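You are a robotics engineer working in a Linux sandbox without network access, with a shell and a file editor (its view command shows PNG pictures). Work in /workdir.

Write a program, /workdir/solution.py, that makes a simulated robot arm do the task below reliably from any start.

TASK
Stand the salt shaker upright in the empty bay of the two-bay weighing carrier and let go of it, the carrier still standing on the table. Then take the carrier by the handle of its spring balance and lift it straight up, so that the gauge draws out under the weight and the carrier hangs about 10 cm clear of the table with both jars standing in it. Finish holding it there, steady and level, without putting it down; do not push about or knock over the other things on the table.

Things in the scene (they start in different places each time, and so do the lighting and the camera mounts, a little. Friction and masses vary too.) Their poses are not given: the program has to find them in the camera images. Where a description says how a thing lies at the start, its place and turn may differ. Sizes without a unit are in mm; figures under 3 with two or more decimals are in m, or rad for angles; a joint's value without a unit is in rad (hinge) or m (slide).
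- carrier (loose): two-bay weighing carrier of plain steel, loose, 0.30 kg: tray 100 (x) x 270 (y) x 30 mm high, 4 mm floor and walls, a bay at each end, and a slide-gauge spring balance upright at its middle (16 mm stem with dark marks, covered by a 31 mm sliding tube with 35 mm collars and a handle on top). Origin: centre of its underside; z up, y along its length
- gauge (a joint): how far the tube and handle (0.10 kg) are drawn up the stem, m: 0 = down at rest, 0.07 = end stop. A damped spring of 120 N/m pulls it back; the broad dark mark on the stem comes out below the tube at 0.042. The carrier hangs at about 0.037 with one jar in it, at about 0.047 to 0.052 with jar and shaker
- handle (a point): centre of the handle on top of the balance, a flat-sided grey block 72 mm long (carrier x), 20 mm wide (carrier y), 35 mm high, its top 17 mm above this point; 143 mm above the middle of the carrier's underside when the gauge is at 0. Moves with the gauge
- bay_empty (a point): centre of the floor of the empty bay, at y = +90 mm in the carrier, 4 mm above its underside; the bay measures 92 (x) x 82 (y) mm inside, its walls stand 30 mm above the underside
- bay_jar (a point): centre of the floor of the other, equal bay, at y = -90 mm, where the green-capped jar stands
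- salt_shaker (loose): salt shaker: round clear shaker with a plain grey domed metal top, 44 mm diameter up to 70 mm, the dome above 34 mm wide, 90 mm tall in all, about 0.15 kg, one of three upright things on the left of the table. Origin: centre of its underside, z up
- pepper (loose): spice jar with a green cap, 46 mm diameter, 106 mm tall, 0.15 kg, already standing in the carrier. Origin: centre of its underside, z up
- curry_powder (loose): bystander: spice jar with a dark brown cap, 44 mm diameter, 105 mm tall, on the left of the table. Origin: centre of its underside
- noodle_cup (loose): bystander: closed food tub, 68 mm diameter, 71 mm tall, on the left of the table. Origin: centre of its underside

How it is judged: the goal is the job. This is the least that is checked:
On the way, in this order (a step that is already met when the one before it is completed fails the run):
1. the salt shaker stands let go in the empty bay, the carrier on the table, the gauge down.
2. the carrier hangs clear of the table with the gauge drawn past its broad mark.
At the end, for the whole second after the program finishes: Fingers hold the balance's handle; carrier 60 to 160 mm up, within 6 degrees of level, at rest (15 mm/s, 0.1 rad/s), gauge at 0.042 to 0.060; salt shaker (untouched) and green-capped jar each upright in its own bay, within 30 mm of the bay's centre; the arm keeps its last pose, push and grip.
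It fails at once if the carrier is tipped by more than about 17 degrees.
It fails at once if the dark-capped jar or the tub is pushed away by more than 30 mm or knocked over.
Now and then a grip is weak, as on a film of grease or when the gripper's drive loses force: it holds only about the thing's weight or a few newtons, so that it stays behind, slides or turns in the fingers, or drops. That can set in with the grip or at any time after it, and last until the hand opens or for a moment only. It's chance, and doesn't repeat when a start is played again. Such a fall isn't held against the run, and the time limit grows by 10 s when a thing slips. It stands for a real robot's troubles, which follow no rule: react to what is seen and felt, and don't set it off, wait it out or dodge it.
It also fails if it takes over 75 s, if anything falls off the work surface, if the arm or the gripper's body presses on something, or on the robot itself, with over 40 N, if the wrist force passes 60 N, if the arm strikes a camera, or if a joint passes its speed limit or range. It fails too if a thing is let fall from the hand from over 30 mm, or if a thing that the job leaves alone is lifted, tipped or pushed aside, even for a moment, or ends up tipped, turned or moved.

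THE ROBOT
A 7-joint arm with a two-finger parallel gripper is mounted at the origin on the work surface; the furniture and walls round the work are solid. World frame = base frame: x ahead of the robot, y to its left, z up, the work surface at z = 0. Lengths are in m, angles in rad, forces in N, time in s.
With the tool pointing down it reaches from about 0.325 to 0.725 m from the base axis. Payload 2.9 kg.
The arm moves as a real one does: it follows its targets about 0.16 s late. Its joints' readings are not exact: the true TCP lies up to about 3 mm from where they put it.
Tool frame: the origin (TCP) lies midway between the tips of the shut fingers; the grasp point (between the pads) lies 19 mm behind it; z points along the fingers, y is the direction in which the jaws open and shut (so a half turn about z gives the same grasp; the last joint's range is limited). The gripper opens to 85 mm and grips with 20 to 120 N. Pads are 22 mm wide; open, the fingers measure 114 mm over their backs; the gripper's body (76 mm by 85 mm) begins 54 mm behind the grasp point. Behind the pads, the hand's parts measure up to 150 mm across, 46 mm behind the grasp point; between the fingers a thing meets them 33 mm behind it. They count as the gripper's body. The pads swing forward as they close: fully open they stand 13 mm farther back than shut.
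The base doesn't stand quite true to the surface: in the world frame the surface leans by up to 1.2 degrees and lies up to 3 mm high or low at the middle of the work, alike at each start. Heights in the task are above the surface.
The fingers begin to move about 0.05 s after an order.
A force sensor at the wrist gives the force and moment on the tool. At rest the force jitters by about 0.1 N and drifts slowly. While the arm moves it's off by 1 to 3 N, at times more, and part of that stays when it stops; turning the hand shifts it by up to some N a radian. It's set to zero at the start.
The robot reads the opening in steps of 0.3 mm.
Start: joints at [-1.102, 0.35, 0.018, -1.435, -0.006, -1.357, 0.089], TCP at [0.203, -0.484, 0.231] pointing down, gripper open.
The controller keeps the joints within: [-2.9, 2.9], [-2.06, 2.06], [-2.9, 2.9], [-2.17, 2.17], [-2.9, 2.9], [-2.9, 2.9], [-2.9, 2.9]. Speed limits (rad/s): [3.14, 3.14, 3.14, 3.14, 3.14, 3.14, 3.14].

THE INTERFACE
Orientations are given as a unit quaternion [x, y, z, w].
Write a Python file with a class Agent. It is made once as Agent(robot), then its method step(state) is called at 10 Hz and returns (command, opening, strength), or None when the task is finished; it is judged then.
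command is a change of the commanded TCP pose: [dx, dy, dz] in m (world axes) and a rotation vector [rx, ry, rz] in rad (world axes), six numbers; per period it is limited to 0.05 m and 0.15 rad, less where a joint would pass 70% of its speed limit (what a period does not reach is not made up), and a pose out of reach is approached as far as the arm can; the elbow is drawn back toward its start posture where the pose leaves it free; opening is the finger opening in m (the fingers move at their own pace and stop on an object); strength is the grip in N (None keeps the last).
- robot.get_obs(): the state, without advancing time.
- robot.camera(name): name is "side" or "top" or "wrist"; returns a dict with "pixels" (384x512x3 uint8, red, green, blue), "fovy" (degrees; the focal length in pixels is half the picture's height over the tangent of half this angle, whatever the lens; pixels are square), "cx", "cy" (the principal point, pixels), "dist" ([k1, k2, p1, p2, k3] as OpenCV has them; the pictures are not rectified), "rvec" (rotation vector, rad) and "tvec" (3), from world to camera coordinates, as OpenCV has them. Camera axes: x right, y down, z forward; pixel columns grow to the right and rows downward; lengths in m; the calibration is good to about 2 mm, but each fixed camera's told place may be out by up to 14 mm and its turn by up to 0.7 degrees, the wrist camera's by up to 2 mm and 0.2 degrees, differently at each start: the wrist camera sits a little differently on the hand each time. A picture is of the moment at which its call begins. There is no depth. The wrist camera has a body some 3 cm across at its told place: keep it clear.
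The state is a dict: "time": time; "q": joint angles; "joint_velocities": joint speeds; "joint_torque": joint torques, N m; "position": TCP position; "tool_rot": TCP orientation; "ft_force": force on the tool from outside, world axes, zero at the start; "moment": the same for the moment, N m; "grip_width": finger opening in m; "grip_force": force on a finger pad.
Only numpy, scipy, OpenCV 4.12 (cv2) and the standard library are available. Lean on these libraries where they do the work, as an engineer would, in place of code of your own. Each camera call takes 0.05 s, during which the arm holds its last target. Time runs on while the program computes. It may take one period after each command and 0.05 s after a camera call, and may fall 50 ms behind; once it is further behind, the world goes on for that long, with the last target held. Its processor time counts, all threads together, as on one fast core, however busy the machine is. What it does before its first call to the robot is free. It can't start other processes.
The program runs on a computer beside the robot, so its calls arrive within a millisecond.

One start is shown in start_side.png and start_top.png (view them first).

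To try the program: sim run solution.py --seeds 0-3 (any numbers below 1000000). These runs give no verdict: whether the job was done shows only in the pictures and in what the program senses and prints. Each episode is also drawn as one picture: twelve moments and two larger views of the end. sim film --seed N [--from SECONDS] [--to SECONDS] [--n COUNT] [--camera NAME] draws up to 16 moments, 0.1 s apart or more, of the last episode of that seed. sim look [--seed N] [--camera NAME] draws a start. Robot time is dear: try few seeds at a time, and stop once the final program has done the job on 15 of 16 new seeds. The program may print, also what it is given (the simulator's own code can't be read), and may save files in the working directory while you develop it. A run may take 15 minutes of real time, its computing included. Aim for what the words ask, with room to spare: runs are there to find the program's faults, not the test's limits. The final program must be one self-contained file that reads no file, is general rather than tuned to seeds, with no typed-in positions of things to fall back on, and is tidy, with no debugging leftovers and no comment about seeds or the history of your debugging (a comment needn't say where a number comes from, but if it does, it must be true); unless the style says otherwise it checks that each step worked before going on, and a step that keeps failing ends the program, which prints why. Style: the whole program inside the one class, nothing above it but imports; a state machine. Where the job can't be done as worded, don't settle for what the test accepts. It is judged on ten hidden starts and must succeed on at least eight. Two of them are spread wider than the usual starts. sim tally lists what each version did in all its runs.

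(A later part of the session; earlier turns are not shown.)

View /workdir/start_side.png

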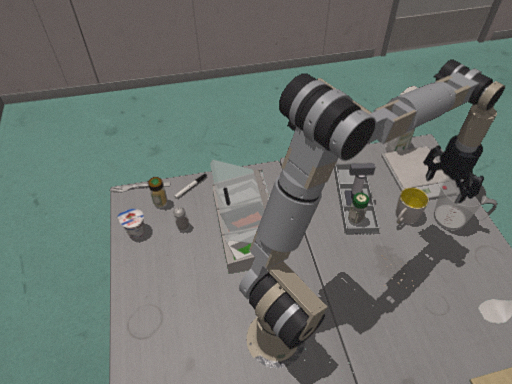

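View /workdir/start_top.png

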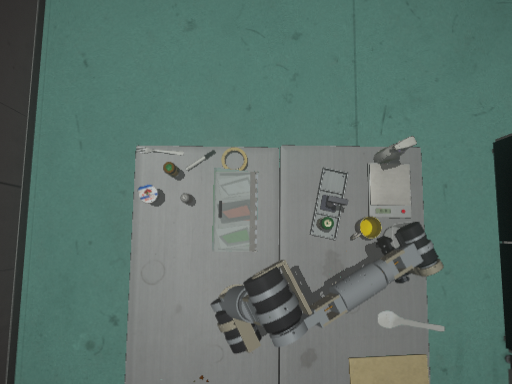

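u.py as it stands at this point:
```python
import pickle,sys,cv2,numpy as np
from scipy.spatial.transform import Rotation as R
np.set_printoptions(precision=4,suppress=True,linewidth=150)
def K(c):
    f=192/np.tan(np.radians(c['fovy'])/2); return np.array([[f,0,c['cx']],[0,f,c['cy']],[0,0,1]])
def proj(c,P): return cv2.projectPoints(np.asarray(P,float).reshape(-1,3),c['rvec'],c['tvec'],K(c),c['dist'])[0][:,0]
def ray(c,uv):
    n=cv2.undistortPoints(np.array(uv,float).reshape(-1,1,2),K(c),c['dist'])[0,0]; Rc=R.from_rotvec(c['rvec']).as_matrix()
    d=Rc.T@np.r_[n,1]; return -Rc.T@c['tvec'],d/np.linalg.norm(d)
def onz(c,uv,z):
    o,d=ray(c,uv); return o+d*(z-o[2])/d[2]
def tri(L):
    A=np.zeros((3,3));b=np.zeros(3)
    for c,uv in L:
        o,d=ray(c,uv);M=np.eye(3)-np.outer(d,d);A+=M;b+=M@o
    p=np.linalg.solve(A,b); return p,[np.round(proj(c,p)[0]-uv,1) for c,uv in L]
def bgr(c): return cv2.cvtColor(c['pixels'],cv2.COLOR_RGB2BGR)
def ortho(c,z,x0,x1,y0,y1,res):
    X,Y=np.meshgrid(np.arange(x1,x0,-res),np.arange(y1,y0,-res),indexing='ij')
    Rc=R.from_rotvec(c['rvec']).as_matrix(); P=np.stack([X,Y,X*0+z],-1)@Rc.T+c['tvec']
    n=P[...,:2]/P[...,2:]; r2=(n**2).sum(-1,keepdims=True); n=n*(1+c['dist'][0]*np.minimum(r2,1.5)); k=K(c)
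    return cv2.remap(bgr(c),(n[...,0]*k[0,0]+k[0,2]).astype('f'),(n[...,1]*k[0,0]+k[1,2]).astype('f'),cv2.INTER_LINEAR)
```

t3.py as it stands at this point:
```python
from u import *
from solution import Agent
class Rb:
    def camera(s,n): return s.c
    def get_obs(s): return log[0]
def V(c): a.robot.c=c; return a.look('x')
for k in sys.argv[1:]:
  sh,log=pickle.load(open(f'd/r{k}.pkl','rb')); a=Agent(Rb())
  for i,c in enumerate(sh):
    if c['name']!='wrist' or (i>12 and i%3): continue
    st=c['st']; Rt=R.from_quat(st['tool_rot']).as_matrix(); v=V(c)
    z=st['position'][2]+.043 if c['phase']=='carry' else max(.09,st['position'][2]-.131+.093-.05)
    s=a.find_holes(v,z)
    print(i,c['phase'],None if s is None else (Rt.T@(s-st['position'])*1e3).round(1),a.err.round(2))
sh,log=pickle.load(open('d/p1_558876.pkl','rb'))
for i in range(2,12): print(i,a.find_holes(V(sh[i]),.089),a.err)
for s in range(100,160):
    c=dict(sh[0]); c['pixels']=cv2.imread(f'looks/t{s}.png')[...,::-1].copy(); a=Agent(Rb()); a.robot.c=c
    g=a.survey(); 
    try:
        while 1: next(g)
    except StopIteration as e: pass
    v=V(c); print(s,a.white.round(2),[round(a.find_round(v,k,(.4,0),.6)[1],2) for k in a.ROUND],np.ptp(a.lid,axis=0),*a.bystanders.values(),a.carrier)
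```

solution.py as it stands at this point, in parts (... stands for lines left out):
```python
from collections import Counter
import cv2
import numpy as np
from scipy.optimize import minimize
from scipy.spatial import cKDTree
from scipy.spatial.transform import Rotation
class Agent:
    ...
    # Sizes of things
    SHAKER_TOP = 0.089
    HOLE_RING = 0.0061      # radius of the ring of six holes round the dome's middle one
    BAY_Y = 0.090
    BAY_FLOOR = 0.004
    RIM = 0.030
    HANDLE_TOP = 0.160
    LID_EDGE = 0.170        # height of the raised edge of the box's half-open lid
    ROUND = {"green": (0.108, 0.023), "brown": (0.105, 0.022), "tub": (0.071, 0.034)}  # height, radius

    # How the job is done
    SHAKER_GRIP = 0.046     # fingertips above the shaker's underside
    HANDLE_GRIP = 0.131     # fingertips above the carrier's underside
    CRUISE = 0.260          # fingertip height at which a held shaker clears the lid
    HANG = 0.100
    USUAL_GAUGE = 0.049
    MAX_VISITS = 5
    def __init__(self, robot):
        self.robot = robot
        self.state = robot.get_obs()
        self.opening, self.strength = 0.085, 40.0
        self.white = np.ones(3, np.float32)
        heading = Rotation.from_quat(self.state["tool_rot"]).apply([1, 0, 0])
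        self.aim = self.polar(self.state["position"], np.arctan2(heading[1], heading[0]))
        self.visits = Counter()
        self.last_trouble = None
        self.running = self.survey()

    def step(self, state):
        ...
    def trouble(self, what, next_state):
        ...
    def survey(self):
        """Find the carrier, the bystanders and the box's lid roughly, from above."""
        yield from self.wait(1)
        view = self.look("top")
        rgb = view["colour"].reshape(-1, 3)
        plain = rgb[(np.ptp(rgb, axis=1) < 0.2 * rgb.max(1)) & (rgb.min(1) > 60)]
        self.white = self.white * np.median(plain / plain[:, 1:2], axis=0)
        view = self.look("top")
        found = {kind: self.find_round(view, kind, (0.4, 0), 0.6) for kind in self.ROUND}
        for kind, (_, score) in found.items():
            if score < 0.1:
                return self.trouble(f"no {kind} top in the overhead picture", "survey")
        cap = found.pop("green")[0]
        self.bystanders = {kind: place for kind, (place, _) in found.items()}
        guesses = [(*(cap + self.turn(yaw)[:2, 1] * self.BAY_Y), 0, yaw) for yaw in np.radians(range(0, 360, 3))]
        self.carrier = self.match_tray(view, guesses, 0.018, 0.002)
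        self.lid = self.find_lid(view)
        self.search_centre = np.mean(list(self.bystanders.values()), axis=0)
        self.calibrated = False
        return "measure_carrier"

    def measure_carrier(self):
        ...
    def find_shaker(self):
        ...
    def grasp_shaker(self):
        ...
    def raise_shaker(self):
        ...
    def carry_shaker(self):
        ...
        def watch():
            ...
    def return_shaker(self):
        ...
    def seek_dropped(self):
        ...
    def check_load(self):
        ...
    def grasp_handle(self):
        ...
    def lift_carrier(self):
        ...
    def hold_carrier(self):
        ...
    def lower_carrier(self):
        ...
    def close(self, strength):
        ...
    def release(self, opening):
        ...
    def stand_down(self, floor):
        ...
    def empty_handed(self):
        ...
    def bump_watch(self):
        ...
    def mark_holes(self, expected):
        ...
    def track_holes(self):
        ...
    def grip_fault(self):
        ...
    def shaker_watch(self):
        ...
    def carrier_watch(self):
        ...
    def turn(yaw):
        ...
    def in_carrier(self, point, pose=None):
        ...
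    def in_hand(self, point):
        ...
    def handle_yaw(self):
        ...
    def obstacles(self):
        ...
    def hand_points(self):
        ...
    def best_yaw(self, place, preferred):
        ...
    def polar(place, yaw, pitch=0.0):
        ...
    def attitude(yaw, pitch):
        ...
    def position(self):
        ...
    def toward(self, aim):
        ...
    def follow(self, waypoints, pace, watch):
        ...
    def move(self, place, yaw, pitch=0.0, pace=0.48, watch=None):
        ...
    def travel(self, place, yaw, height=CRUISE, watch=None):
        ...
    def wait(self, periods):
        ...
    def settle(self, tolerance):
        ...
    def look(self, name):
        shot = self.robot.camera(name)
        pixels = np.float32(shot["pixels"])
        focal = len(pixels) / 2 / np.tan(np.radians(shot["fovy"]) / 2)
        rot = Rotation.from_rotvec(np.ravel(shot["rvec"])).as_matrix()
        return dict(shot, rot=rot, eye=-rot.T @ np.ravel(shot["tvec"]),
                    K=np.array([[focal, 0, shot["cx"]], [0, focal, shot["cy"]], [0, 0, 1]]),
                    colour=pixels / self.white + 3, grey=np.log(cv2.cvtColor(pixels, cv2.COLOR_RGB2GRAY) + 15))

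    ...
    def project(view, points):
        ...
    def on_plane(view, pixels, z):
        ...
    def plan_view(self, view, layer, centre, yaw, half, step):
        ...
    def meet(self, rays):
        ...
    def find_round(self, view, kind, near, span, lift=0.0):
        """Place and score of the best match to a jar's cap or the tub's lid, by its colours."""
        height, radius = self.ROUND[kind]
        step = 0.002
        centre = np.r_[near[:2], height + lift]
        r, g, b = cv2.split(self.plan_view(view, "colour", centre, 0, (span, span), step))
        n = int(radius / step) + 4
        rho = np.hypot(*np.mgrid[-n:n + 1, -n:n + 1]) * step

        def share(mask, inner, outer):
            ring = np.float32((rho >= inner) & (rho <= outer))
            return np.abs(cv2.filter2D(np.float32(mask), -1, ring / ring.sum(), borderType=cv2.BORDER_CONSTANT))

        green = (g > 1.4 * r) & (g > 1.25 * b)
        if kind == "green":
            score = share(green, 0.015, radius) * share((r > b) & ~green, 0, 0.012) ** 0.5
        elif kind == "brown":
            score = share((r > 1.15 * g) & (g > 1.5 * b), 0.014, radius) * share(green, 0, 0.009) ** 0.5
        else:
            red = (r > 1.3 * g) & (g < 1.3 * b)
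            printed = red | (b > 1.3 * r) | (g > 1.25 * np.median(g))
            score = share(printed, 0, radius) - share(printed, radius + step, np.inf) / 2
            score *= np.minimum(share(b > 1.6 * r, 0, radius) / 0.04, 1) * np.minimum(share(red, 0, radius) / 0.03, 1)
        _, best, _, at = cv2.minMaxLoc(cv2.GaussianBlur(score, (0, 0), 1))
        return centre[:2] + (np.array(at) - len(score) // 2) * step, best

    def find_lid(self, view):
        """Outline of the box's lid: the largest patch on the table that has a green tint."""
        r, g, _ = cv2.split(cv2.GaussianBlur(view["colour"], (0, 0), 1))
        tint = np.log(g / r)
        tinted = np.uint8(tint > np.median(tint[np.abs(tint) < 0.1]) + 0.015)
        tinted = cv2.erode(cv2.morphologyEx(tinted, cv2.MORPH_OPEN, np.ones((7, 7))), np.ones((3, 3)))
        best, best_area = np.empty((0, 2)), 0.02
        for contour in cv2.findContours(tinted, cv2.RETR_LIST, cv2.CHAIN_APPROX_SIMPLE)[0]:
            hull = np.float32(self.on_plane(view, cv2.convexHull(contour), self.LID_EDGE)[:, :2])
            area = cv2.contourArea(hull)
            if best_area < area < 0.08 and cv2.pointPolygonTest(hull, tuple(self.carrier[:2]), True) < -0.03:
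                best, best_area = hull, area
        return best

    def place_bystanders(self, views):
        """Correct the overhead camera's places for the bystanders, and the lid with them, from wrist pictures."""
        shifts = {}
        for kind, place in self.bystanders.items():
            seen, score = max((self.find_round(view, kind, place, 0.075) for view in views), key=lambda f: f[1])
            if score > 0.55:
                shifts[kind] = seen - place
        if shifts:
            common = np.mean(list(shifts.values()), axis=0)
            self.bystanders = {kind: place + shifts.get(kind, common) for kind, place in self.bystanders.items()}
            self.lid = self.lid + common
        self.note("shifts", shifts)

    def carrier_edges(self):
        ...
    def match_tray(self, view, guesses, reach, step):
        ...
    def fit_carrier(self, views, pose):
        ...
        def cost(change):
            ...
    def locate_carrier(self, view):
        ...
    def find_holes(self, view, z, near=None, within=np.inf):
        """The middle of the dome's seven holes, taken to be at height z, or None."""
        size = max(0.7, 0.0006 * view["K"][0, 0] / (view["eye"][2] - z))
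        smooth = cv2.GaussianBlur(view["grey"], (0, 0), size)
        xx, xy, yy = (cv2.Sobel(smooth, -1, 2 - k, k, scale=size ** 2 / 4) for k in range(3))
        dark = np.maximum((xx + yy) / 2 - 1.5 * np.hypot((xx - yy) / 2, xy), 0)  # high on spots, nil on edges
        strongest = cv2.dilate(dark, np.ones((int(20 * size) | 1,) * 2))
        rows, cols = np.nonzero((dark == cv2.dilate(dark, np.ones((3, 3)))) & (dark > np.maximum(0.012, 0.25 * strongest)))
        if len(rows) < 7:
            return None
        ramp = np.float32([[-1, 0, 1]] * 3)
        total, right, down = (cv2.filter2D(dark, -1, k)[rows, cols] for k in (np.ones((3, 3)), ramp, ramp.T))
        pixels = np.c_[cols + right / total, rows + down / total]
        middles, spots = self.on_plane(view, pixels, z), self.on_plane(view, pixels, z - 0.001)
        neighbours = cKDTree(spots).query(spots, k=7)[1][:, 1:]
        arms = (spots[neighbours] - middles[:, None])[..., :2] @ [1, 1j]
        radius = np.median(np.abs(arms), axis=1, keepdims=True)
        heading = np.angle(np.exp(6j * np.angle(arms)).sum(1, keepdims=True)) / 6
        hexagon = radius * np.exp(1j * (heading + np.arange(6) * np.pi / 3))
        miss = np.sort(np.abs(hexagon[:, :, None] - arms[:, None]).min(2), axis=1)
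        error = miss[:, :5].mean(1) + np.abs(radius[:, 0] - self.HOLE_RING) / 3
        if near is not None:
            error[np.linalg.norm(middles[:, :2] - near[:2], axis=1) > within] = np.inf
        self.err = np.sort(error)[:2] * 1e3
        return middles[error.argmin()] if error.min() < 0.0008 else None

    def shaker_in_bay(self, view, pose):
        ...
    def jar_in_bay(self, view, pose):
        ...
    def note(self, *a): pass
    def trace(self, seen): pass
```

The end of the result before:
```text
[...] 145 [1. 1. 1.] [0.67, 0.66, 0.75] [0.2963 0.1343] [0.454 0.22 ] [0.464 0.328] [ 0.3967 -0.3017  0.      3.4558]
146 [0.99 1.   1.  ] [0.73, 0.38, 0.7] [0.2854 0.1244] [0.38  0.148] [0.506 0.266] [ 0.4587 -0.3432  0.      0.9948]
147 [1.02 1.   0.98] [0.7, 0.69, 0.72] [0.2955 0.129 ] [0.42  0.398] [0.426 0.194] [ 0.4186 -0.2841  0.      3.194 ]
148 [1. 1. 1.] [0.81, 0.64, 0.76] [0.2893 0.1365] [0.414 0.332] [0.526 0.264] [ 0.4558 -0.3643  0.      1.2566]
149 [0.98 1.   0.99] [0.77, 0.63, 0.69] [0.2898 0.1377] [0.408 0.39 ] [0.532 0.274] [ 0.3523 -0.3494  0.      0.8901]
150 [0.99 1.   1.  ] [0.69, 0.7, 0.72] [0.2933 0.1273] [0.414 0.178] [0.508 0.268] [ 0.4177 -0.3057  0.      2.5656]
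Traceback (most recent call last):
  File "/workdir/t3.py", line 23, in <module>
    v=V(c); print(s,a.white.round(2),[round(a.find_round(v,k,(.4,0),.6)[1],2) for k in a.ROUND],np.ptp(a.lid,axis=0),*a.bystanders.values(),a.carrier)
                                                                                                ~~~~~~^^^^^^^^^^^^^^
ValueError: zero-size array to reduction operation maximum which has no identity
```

```bash
cd /workdir; cat > t4.py <<'E'
from u import *
o=[]
for k,p in (('99532',(.358,.2505,.089)),('81429',(.425,.151,.089))):
  sh,log=pickle.load(open(f'd/r{k}.pkl','rb'))
  for i in (4,5):
    c=sh[i]; u,v=proj(c,p)[0].astype(int); g=np.log(cv2.cvtColor(np.float32(c['pixels']),cv2.COLOR_RGB2GRAY)+15); size=.7
    sm=cv2.GaussianBlur(g,(0,0),size); xx, xy, yy = (cv2.Sobel(sm, -1, 2 - k, k, scale=size ** 2 / 4) for k in range(3)); d=(xx + yy) / 2 - 1.5 * np.hypot((xx - yy) / 2, xy)
    z=lambda im:cv2.resize(im[v-22:v+22,u-22:u+22],None,fx=8,fy=8,interpolation=0)
    o.append(np.vstack([z(bgr(c)),cv2.cvtColor(z(np.uint8(np.clip(d*2000,0,255))),8)]))
cv2.imwrite('m.png',np.hstack(o))
E
python3 t4.py
```

View /workdir/m.png

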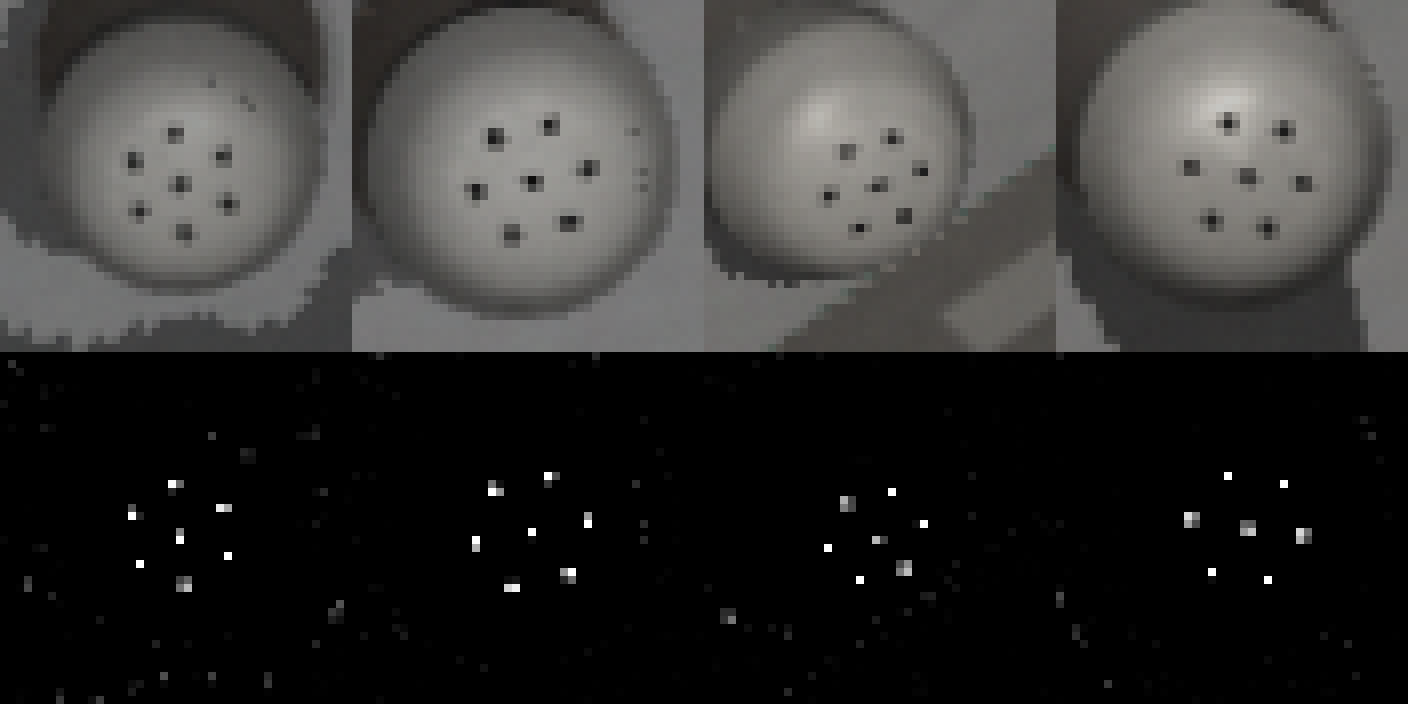

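```bash
cd /workdir; python3 - <<'E'
s=open('solution.py').read()
def rep(a,b):
    global s
    assert a in s,a
    s=s.replace(a,b)
rep("        self.white = np.ones(3, np.float32)\n","")
a=s.index('        rgb = view["colour"].reshape'); b=s.index('        found = {kind: self.find_round')
s=s[:a]+s[b:]
rep("pixels / self.white + 3","pixels + 3")
rep("        self.calibrated = False\n","")
rep("share((r > 1.15 * g) & (g > 1.5 * b), 0.014","share((r > 1.12 * g) & (g > 1.25 * b), 0.014")
rep("green = (g > 1.4 * r) & (g > 1.25 * b)","green = (g > 1.3 * r) & (g > 1.2 * b)")
rep("""        if near is not None:
            error[np""","""        error[np.median(dark[rows, cols][neighbours], axis=1) < 0.04] = np.inf
        if near is not None:
            error[np""")
rep("error.min() < 0.0008","error.min() < 0.0007")
rep("    LID_EDGE = 0.170        # height of the raised edge of the box's half-open lid\n","    LID_EDGE = 0.170        # height of the raised edge of the box's half-open lid\n    LID_HALF = (0.146, 0.065)  # half its length and width, seen from above\n")
a=s.index('    def find_lid'); b=s.index('    def place_bystanders')
s=s[:a]+'''    def find_lid(self, view):
        """Corners of the box's lid: the rectangle of its size that is tinted most against its surroundings."""
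        r, g, _ = cv2.split(view["colour"])
        tint = np.log(g / r)
        view = dict(view, tint=np.minimum(np.abs(cv2.blur(tint, (2, 2)) - np.median(tint[np.abs(tint) < 0.1])), 0.04))
        step, half = 0.004, np.array(self.LID_HALF)
        size = np.round(half / step).astype(int) * 2 + 1
        centre = np.r_[(self.carrier[:2] + self.search_centre) / 2, self.LID_EDGE]
        found = []
        for yaw in np.radians(range(-90, 90, 3)):
            flat = self.plan_view(view, "tint", centre, yaw, half + 0.2, step)
            score = cv2.blur(flat, size) - cv2.blur(flat, size + 12) * 0.7
            score = score[size[1] // 2:-(size[1] // 2), size[0] // 2:-(size[0] // 2)]
            _, best, _, at = cv2.minMaxLoc(score)
            found.append((best, yaw, *((np.array(at) - np.array(score.shape[::-1]) // 2) * step)))
        _, yaw, *shift = max(found)
        return centre[:2] + (shift + half * [(1, 1), (1, -1), (-1, -1), (-1, 1)]) @ self.turn(yaw)[:2, :2].T

'''+s[b:]
rep("""        self.lid = self.find_lid(view)
        self.search_centre = np.mean(list(self.bystanders.values()), axis=0)
""","""        self.search_centre = np.mean(list(self.bystanders.values()), axis=0)
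        self.lid = self.find_lid(view)
""")
rep("cv2.blur(tint, (2, 2))","cv2.GaussianBlur(tint, (3, 3), 0.6)")
open('solution.py','w').write(s)
t=open('t3.py').read()
t=t.replace("z=st['position'][2]+.043 if c['phase']=='carry' else max(.09,st['position'][2]-.131+.093-.05)","z=st['position'][2]+.043 if c['phase']=='carry' else .09 if c['phase']!='lift' else max(.09,st['position'][2]-.131+.093-.05)").replace("(i>12 and i%3)","(i>8 and i%9)")
t=t[:t.index("    v=V(c); print(s,a.white")]+'''    v=V(c); print(s,[round(a.find_round(v,k,(.4,0),.6)[1],2) for k in a.ROUND],np.ptp(a.lid,axis=0),a.lid.max(0))
    im=cv2.resize(bgr(c),None,fx=1.5,fy=1.5);q=a.carrier;lid=a.lid
    P=lambda x:np.int32((a.project(v,np.array(x,float).reshape(-1,3))+.5)*1.5)
    for pt,z,r in((a.bystanders['brown'],.105,9),(a.bystanders['tub'],.071,14)): cv2.circle(im,tuple(map(int,P([*pt,z])[0])),r,(255,0,255),1)
    cv2.polylines(im,[P(np.array([[-.05,-.135,.03],[.05,-.135,.03],[.05,.135,.03],[-.05,.135,.03]])@a.turn(q[3]).T+q[:3]),P(np.c_[lid,lid[:,0]*0+.17])],True,(0,0,255),1)
    o.append(im[200:390,200:560])
cv2.imwrite('m.png',np.vstack([np.hstack(o[i:i+5]) for i in range(0,60,5)]))
'''
t=t.replace("for s in range(100,160)","o=[]\nfor s in range(100,160)")
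open('t3.py','w').write(t)
E
rm m.png; time python3 t3.py 99532 81429
```

View /workdir/m.png

```text
2 measure_carrier None [2.03 2.15]
3 measure_carrier None [1.48 1.69]
4 find_shaker [-36.1 -36.6 183.1] [0.14 1.77]
5 find_shaker [ 18.2  -5.4 162.9] [0.19 3.15]
6 grasp_shaker [-1.5  1.  39.5] [0.09 1.47]
7 grasp_shaker [ -1.8   1.3 -39.9] [0.17 1.33]
8 grasp_shaker [ -1.3   0.6 -39.9] [0.14 1.3 ]
9 carry [  1.   -0.2 -43. ] [0.19 1.53]
18 carry [  1.   -0.2 -43. ] [0.18 1.34]
27 carry [  1.   -0.2 -43. ] [0.17 2.23]
36 carry [  1.2  -0.2 -43. ] [0.24 2.13]
45 grasp_handle [  4.7 -90.2 109. ] [0.08 2.39]
54 lift [  3.7 -91.   48.2] [0.1  2.12]
63 lift [  3.9 -90.5  88. ] [0.06 1.97]
72 lift [  3.8 -90.6  88. ] [0.08 1.99]
81 lift [  3.8 -90.6  88. ] [0.09 1.75]
90 lift [  3.8 -90.6  88. ] [0.07 1.95]
2 measure_carrier None [2.   2.25]
3 measure_carrier None [1.8  1.97]
4 find_shaker [-60.  104.3 183.1] [0.17 3.06]
5 find_shaker [ 20.2  -4.2 162.9] [0.13 1.36]
6 grasp_shaker [-1.3  1.3 40.3] [0.12 1.29]
7 grasp_shaker [ -1.2   0.2 -41.7] [0.2  1.41]
8 grasp_shaker [ -1.2   0.2 -41.6] [0.2  1.44]
9 carry [ -0.2  -0.1 -43. ] [0.21 1.43]
18 carry [ -0.2  -0.2 -43. ] [0.18 1.72]
27 carry [ -0.2  -0.1 -43. ] [0.23 2.21]
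36 carry [ -0.2  -0.2 -43. ] [0.25 1.79]
45 lift [  3.  -93.3  40.3] [0.14 1.73]
54 lift [  2.8 -93.1  66.9] [0.18 1.92]
63 lift [  3.2 -92.9  88. ] [0.1  1.94]
72 lift [  3.1 -92.7  88. ] [0.11 1.7 ]
81 lift [  3.  -92.7  88. ] [0.17 1.47]
2 None [1.8151 2.3844]
3 None [2.3777 2.8331]
4 None [3.1802 3.3087]
5 None [1.9296 2.8019]
6 [0.4262 0.152  0.089 ] [0.0991 1.9267]
7 [0.4243 0.1519 0.089 ] [0.5196 1.7542]
8 None [2.0413 2.1326]
9 None [1.3974 2.5037]
10 None [1.9412 2.1893]
11 [0.4284 0.151  0.089 ] [0.1802 2.7083]
100 [0.7, 0.64, 0.69] [0.2984 0.1451] [0.5071 0.12  ]
101 [0.81, 0.75, 0.75] [0.2984 0.1451] [0.506  0.1112]
102 [0.77, 0.63, 0.79] [0.1741 0.3087] [ 0.7443 -0.0569]
103 [0.8, 0.76, 0.8] [0.2984 0.1451] [0.4988 0.1134]
104 [0.84, 0.7, 0.71] [0.1451 0.2984] [0.7358 0.3627]
105 [0.81, 0.76, 0.69] [0.292 0.13 ] [0.5152 0.0774]
106 [0.81, 0.71, 0.72] [0.1451 0.2984] [ 0.7053 -0.0327]
107 [0.76, 0.75, 0.78] [0.292 0.13 ] [0.4998 0.0866]
108 [0.81, 0.73, 0.75] [0.2984 0.1451] [0.5148 0.0921]
109 [0.83, 0.76, 0.73] [0.2984 0.1451] [0.4947 0.1009]
110 [0.84, 0.77, 0.66] [0.13  0.292] [ 0.6972 -0.0513]
111 [0.82, 0.81, 0.68] [0.292 0.13 ] [0.4914 0.0794]
112 [0.83, 0.75, 0.75] [0.1451 0.2984] [ 0.7075 -0.074 ]
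113 [0.65, 0.65, 0.74] [0.1451 0.2984] [ 0.7284 -0.0974]
114 [0.6, 0.77, 0.6] [0.2984 0.1451] [0.5102 0.0988]
115 [0.6, 0.68, 0.79] [0.2984 0.1451] [0.5002 0.0981]
116 [0.57, 0.69, 0.73] [0.2984 0.1451] [0.4962 0.1239]
117 [0.81, 0.78, 0.43] [0.2984 0.1451] [0.5192 0.0919]
118 [0.81, 0.77, 0.74] [0.2984 0.1451] [0.5068 0.1113]
119 [0.77, 0.72, 0.77] [0.1451 0.2984] [ 0.7215 -0.0092]
120 [0.39, 0.75, 0.74] [0.292 0.13 ] [0.5118 0.1121]
121 [0.79, 0.63, 0.71] [0.292 0.13 ] [0.5041 0.1145]
122 [0.73, 0.62, 0.68] [0.292 0.13 ] [0.5142 0.1098]
123 [0.86, 0.76, 0.7] [0.1451 0.2984] [ 0.7269 -0.0533]
124 [0.83, 0.76, 0.73] [0.1451 0.2984] [ 0.7026 -0.0782]
125 [0.68, 0.68, 0.72] [0.2984 0.1451] [0.5269 0.09  ]
126 [0.83, 0.77, 0.69] [0.292 0.13 ] [0.5133 0.1123]
127 [0.76, 0.63, 0.72] [0.292 0.13 ] [0.516 0.085]
128 [0.84, 0.77, 0.72] [0.1451 0.2984] [ 0.7408 -0.0375]
129 [0.81, 0.78, 0.73] [0.1879 0.3126] [0.7287 0.264 ]
130 [0.78, 0.75, 0.73] [0.1451 0.2984] [ 0.7414 -0.0276]
131 [0.81, 0.77, 0.72] [0.2984 0.1451] [0.5241 0.0932]
132 [0.81, 0.77, 0.68] [0.2984 0.1451] [0.5224 0.1194]
133 [0.8, 0.55, 0.72] [0.292 0.13 ] [0.4956 0.0931]
134 [0.85, 0.79, 0.69] [0.292 0.13 ] [0.4895 0.0858]
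135 [0.73, 0.71, 0.69] [0.13  0.292] [ 0.7211 -0.065 ]
136 [0.78, 0.74, 0.77] [0.13  0.292] [ 0.7126 -0.0554]
137 [0.76, 0.77, 0.75] [0.292 0.13 ] [0.5161 0.0897]
138 [0.73, 0.54, 0.63] [0.1451 0.2984] [0.7178 0.3631]
139 [0.84, 0.65, 0.72] [0.2984 0.1451] [0.4908 0.0988]
140 [0.83, 0.73, 0.67] [0.2984 0.1451] [0.5163 0.1246]
141 [0.82, 0.8, 0.7] [0.1451 0.2984] [ 0.6997 -0.0032]
142 [0.77, 0.7, 0.72] [0.2984 0.1451] [0.4998 0.1257]
143 [0.75, 0.67, 0.69] [0.1451 0.2984] [ 0.7316 -0.0661]
144 [0.68, 0.66, 0.75] [0.292 0.13 ] [0.5018 0.1055]
145 [0.7, 0.76, 0.75] [0.2984 0.1451] [0.528  0.1174]
146 [0.81, 0.63, 0.69] [0.292 0.13 ] [0.5083 0.0929]
147 [0.78, 0.77, 0.72] [0.292 0.13 ] [0.4908 0.111 ]
148 [0.84, 0.73, 0.76] [0.2984 0.1451] [0.5225 0.0882]
149 [0.83, 0.7, 0.69] [0.2984 0.1451] [0.5076 0.1111]
150 [0.57, 0.78, 0.72] [0.1451 0.2984] [ 0.7202 -0.0454]
151 [0.78, 0.57, 0.62] [0.13  0.292] [0.7362 0.3216]
152 [0.75, 0.79, 0.72] [0.2984 0.1451] [0.5085 0.1046]
153 [0.78, 0.72, 0.67] [0.1451 0.2984] [ 0.7138 -0.0948]
154 [0.85, 0.75, 0.68] [0.2984 0.1451] [0.5089 0.1088]
155 [0.38, 0.76, 0.63] [0.2984 0.1451] [0.5111 0.1175]
156 [0.83, 0.77, 0.68] [0.2984 0.1451] [0.5018 0.0972]
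157 [0.85, 0.71, 0.75] [0.2984 0.1451] [0.5115 0.1145]
158 [0.75, 0.53, 0.65] [0.1451 0.2984] [ 0.7032 -0.0425]
159 [0.81, 0.75, 0.68] [0.292 0.13 ] [0.4955 0.0838]

real	0m30.643s
user	0m31.485s
sys	0m6.612s
```

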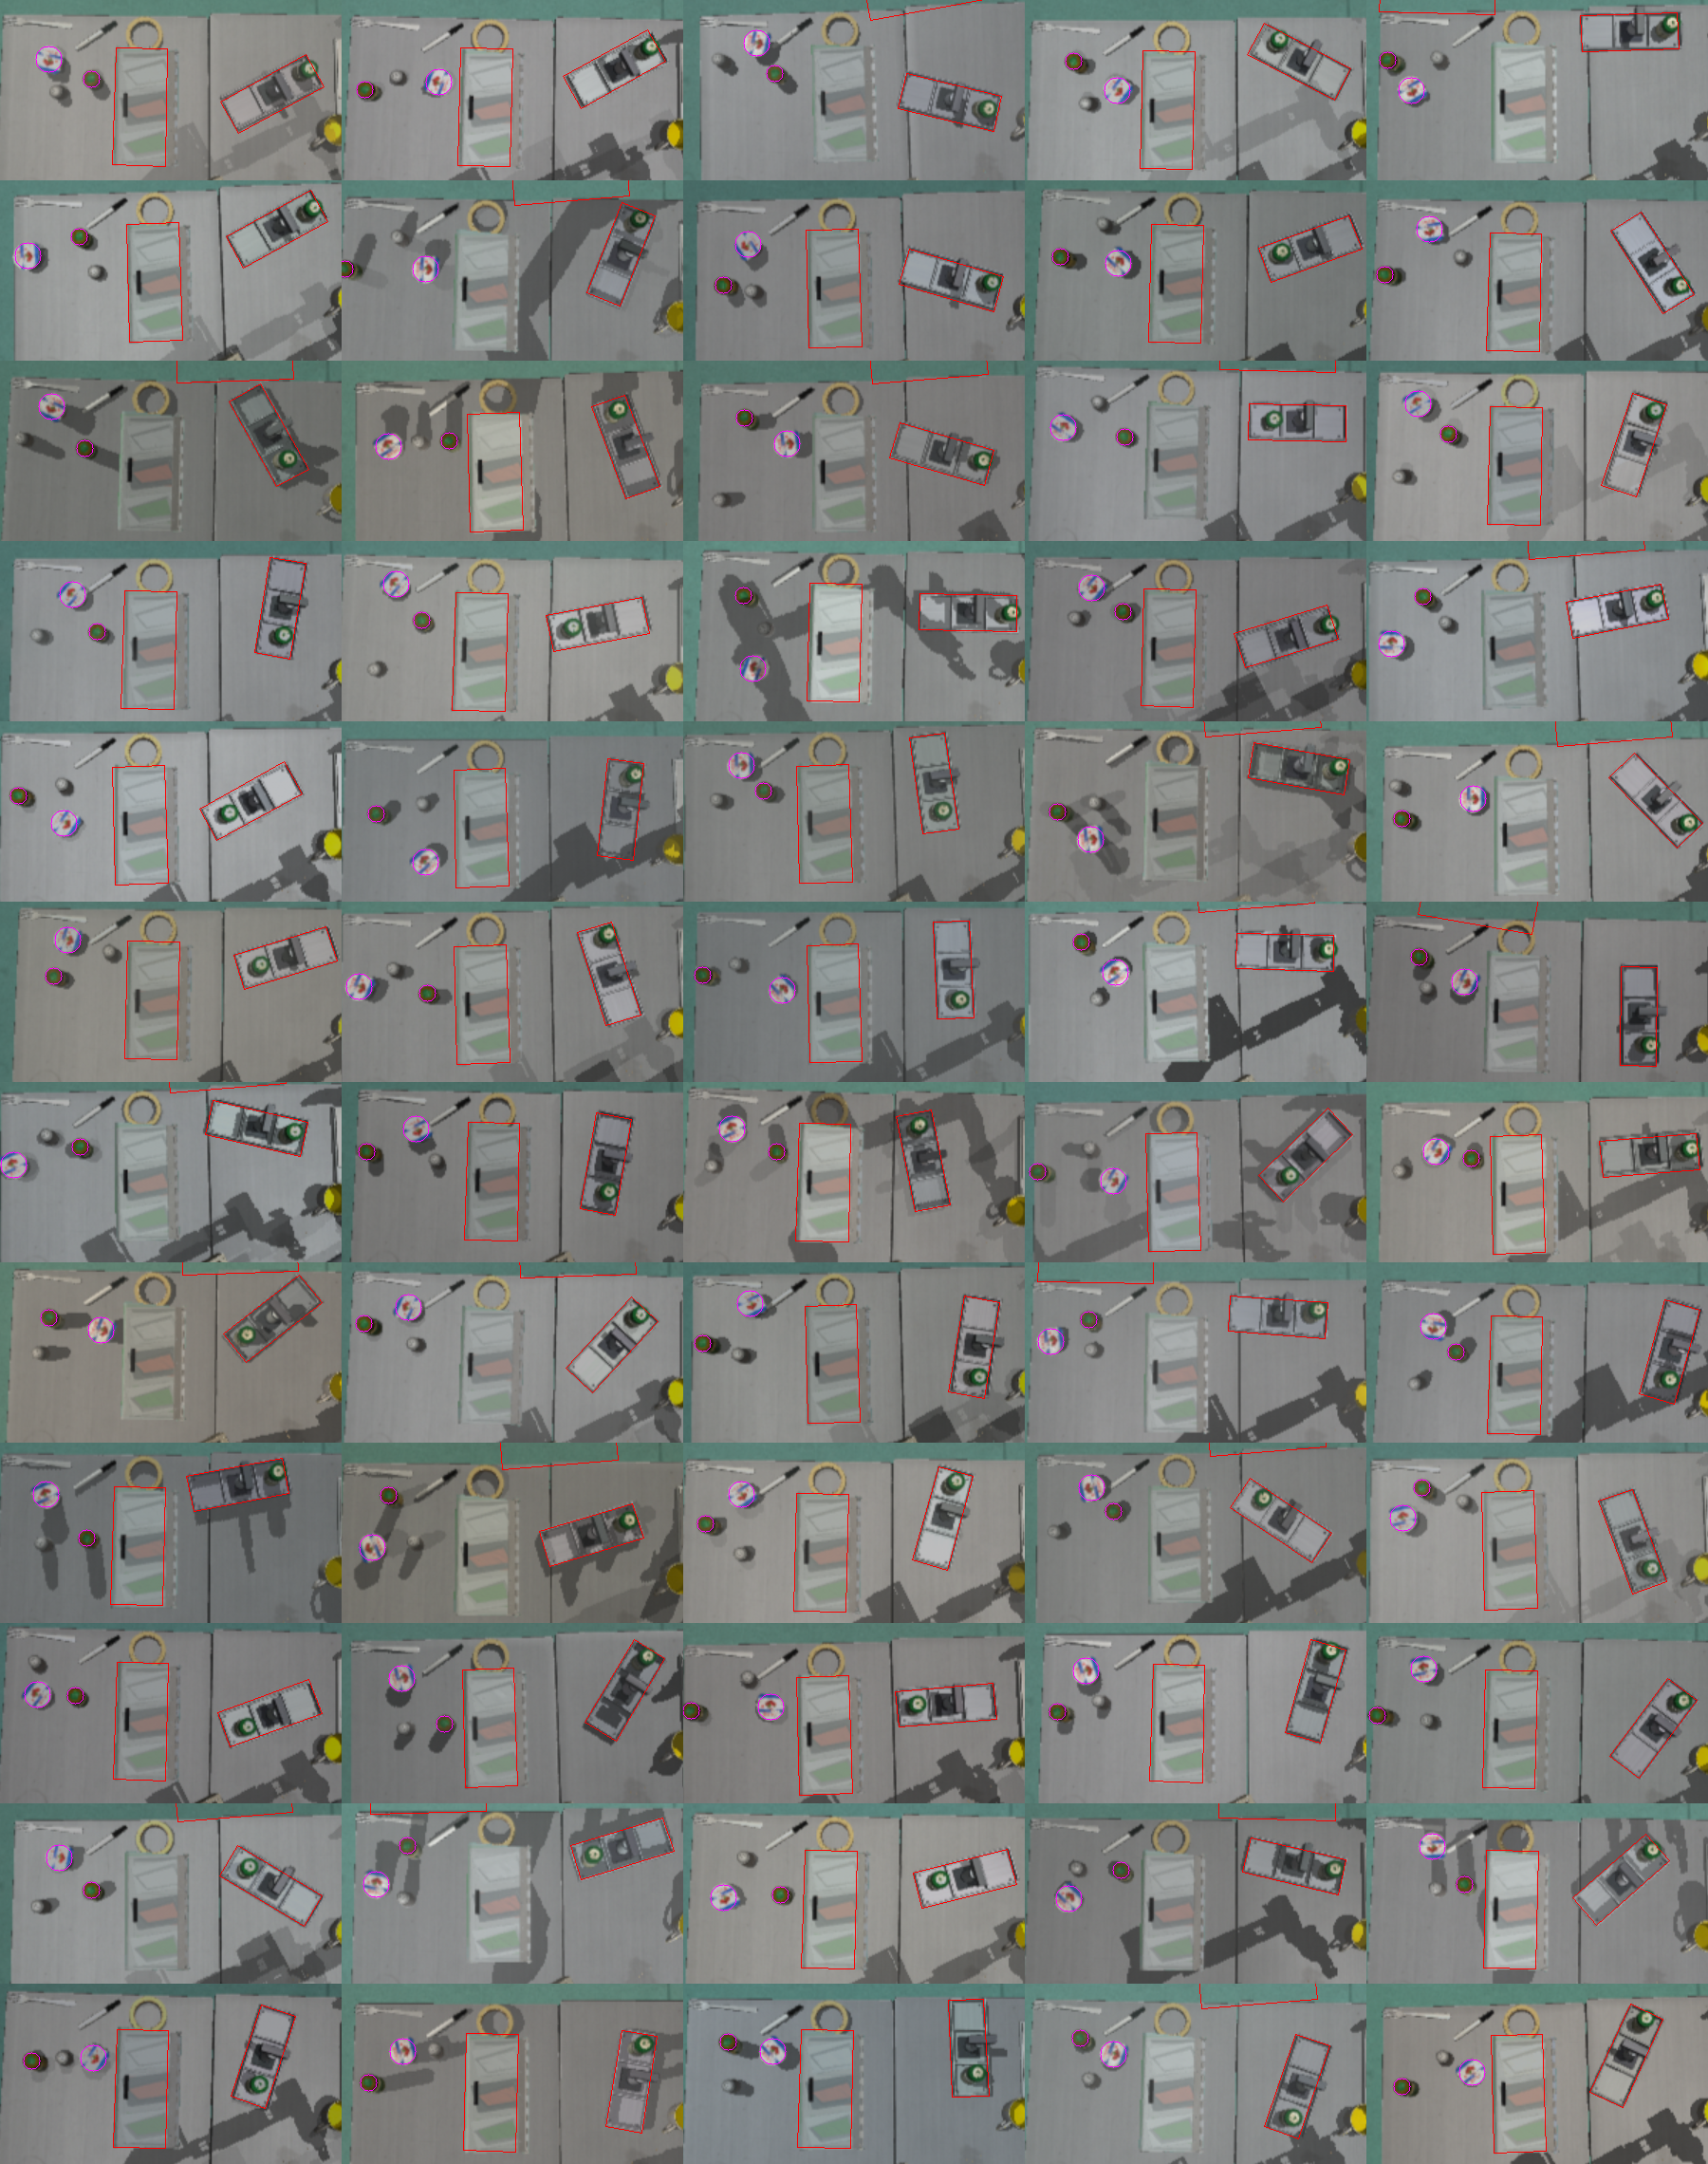

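```bash
cd /workdir; python3 - <<'E'
s=open('solution.py').read()
a=s.index('        view = dict(view, tint='); b=s.index('        step, half = 0.004')
s=s[:a]+'''        tint = np.abs(cv2.GaussianBlur(tint, (3, 3), 0.6) - np.median(tint[np.abs(tint) < 0.1]))
        view = dict(view, tint=np.minimum(tint, 0.04) * (tint < 0.25))  # the floor is tinted far more
'''+s[b:]
s=s.replace("share((r > b) & ~green, 0, 0.012)","share((r > 0.95 * b) & ~green, 0, 0.012)")
open('solution.py','w').write(s)
E
python3 t3.py | tail -60 | awk '{printf "%s |", $0; if (NR%2==0) print ""}'; cat solution.py dbg_tail.py > dbg.py; sim run dbg.py --seeds 155,104,111,129
```

```text
seed 155: ran (34.77 s, 0.47 s of it while the program computed)
  peaks (forces smoothed over 0.04 s; joint_speed as a share of its limit): {'wrist_N': 7.67, 'joint_speed': 0.56}
  printed:
      [3.8] carrier [ 0.4589 -0.3018 -0.0065  4.4303] 0.783636212348938
      [9.5] shifts {'brown': array([-0.004,  0.002]), 'tub': array([-0.004,  0.   ])}
      [9.5] shaker [ 0.4306  0.2387 -0.0064] {'brown': array([0.42 , 0.314]), 'tub': array([0.432, 0.162])} [0.503  0.0916]
      [9.5] yaw 1.553294784050262 0.01622657970426623
      [11.6] near [ 0.4315  0.2363 -0.0064]
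      [13.7] mark True
      [14.5] raised 0.0004271544802550338 0.035937000000000004 0.035937000000000004 39.52390974121272
      [14.5] yaw 0.15819171943068455 0.025
      [22.8] touch -0.000838080831167605 2.7036473712519005 0.0004363741666194135
      [27.5] refit [ 0.4596 -0.3035 -0.0032  4.4277] 0.7843726277351379
      [27.5] jar [-0.0069  0.0022] 0.8147776126861572
      [27.5] in bay [-0.0047  0.0024  0.    ] [0.0453 2.7221]
      [29.3] mark True
      [33.4] in bay [-0.0049  0.0028  0.    ] [0.0725 2.7367]
      [33.4] jar [-0.0074  0.0041] 0.8069968819618225
    Done: the carrier hangs 100 mm up, gauge 0.050, leaning 0.3 degrees, 7.2 N.
    saved 78508
seed 104: ran (32.32 s, 0.47 s of it while the program computed)
  peaks (forces smoothed over 0.04 s; joint_speed as a share of its limit): {'wrist_N': 7.69, 'joint_speed': 0.37}
  printed:
      [4.1] carrier [ 0.5578 -0.2776  0.0009 -0.0065] 0.6213726997375488
      [9.0] shifts {'brown': array([0.016, 0.002]), 'tub': array([ 0.014, -0.004])}
      [9.0] shaker [ 0.4793  0.2423 -0.0007] {'brown': array([0.47 , 0.366]), 'tub': array([0.392, 0.306])} [0.504  0.0945]
      [9.0] yaw 1.6024609661672786 0.025
      [11.2] near [ 0.4797  0.2407 -0.0007]
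      [13.2] mark True
      [14.1] raised 0.00013524641698458998 0.034452 0.034452 38.40243845996156
      [14.1] yaw 1.5957962779968398 0.025
      [21.0] touch -0.002199173595700557 5.781725944642304 0.0001420722555596602
      [25.0] refit [ 0.5579 -0.278  -0.0012  0.0013] 0.6173446774482727
      [25.0] jar [0.002 0.002] 0.784277081489563
      [25.0] in bay [0.0052 0.0019 0.    ] [0.1422 1.4533]
      [26.8] mark True
      [30.8] in bay [0.005  0.0017 0.    ] [0.1371 1.9305]
      [30.8] jar [ 0.002 -0.   ] 0.8061128258705139
    Done: the carrier hangs 102 mm up, gauge 0.049, leaning 0.8 degrees, 6.7 N.
    saved 95523
seed 111: ran (33.27 s, 0.47 s of it while the program computed)
  peaks (forces smoothed over 0.04 s; joint_speed as a share of its limit): {'wrist_N': 10.91, 'joint_speed': 0.44}
  printed:
      [3.7] carrier [ 0.4256 -0.327   0.0011  1.8705] 0.6327351331710815
      [8.7] shifts {'brown': array([-0.002,  0.02 ]), 'tub': array([-0.004,  0.02 ])}
      [8.7] shaker [0.4441 0.2333 0.0011] {'brown': array([0.44 , 0.148]), 'tub': array([0.432, 0.31 ])} [0.5051 0.0933]
      [8.7] yaw 1.3564282372876437 0.025
      [10.5] near [0.444  0.2322 0.0011]
      [12.9] mark True
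      [13.8] raised -5.467279016677611e-05 0.033858 0.033858 38.85322670743335
      [13.8] yaw 0.7652859272783589 0.025
      [21.3] touch 0.003191741700183416 4.701301890434575 -3.690645987241236e-05
      [25.9] refit [ 0.426  -0.328   0.0013  1.8732] 0.6531912088394165
      [25.9] jar [ 0.0057 -0.0018] 0.7796829342842102
      [25.9] in bay [ 0.0001 -0.0008 -0.    ] [0.0823 3.4778]
      [27.8] mark True
      [31.8] in bay [-0.0001 -0.0004  0.    ] [0.1214 3.2344]
      [31.8] jar [ 0.0076 -0.0024] 0.7924839854240417
    Done: the carrier hangs 102 mm up, gauge 0.049, leaning 0.4 degrees, 7.1 N.
    saved 18218
seed 129: ran (33.82 s, 0.42 s of it while the program computed)
  peaks (forces smoothed over 0.04 s; joint_speed as a share of its limit): {'wrist_N': 10.4, 'joint_speed': 0.41}
  printed:
      [3.7] carrier [ 0.37   -0.3219 -0.0016  4.7184] 0.6911130547523499
      [9.1] shifts {'brown': array([0.008, 0.004]), 'tub': array([0.006, 0.006])}
      [9.1] shaker [ 0.4153  0.2529 -0.0007] {'brown': array([0.492, 0.268]), 'tub': array([0.432, 0.156])} [0.5062 0.0915]
      [9.1] yaw 0.6341773115686002 0.016093832677253735
      [11.4] near [ 0.4163  0.2521 -0.0007]
      [13.5] mark True
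      [14.3] raised 0.00017952423028012575 0.034452 0.034452 38.884825074492255
      [14.3] yaw 0.437387505838589 0.025
      [22.0] touch 0.001236406112630567 3.967702396911008 0.00015277637954422415
      [26.6] refit [ 0.3703 -0.3226 -0.0023  4.7153] 0.7145301103591919
      [26.6] jar [0.006 0.004] 0.8151902556419373
      [26.6] in bay [0.0006 0.0047 0.    ] [0.1421 1.6706]
      [28.4] mark True
      [32.4] in bay [ 0.0008  0.0048 -0.    ] [0.0915 4.2086]
      [32.4] jar [0.006 0.006] 0.7893397808074951
    Done: the carrier hangs 103 mm up, gauge 0.047, leaning 0.4 degrees, 6.7 N.
    saved 73340
seed 104 drawn, picture: /workdir/pics/film_10_104.png
seed 111 drawn, picture: /workdir/pics/film_10_111.png
seed 129 drawn, picture: /workdir/pics/film_10_129.png
seed 155 drawn, picture: /workdir/pics/film_10_155.png
4 run
Traceback (most recent call last):
  File "/workdir/t3.py", line 16, in <module>
    for i in range(2,12): print(i,a.find_holes(V(sh[i]),.089),a.err)
                                  ^
NameError: name 'a' is not defined
```

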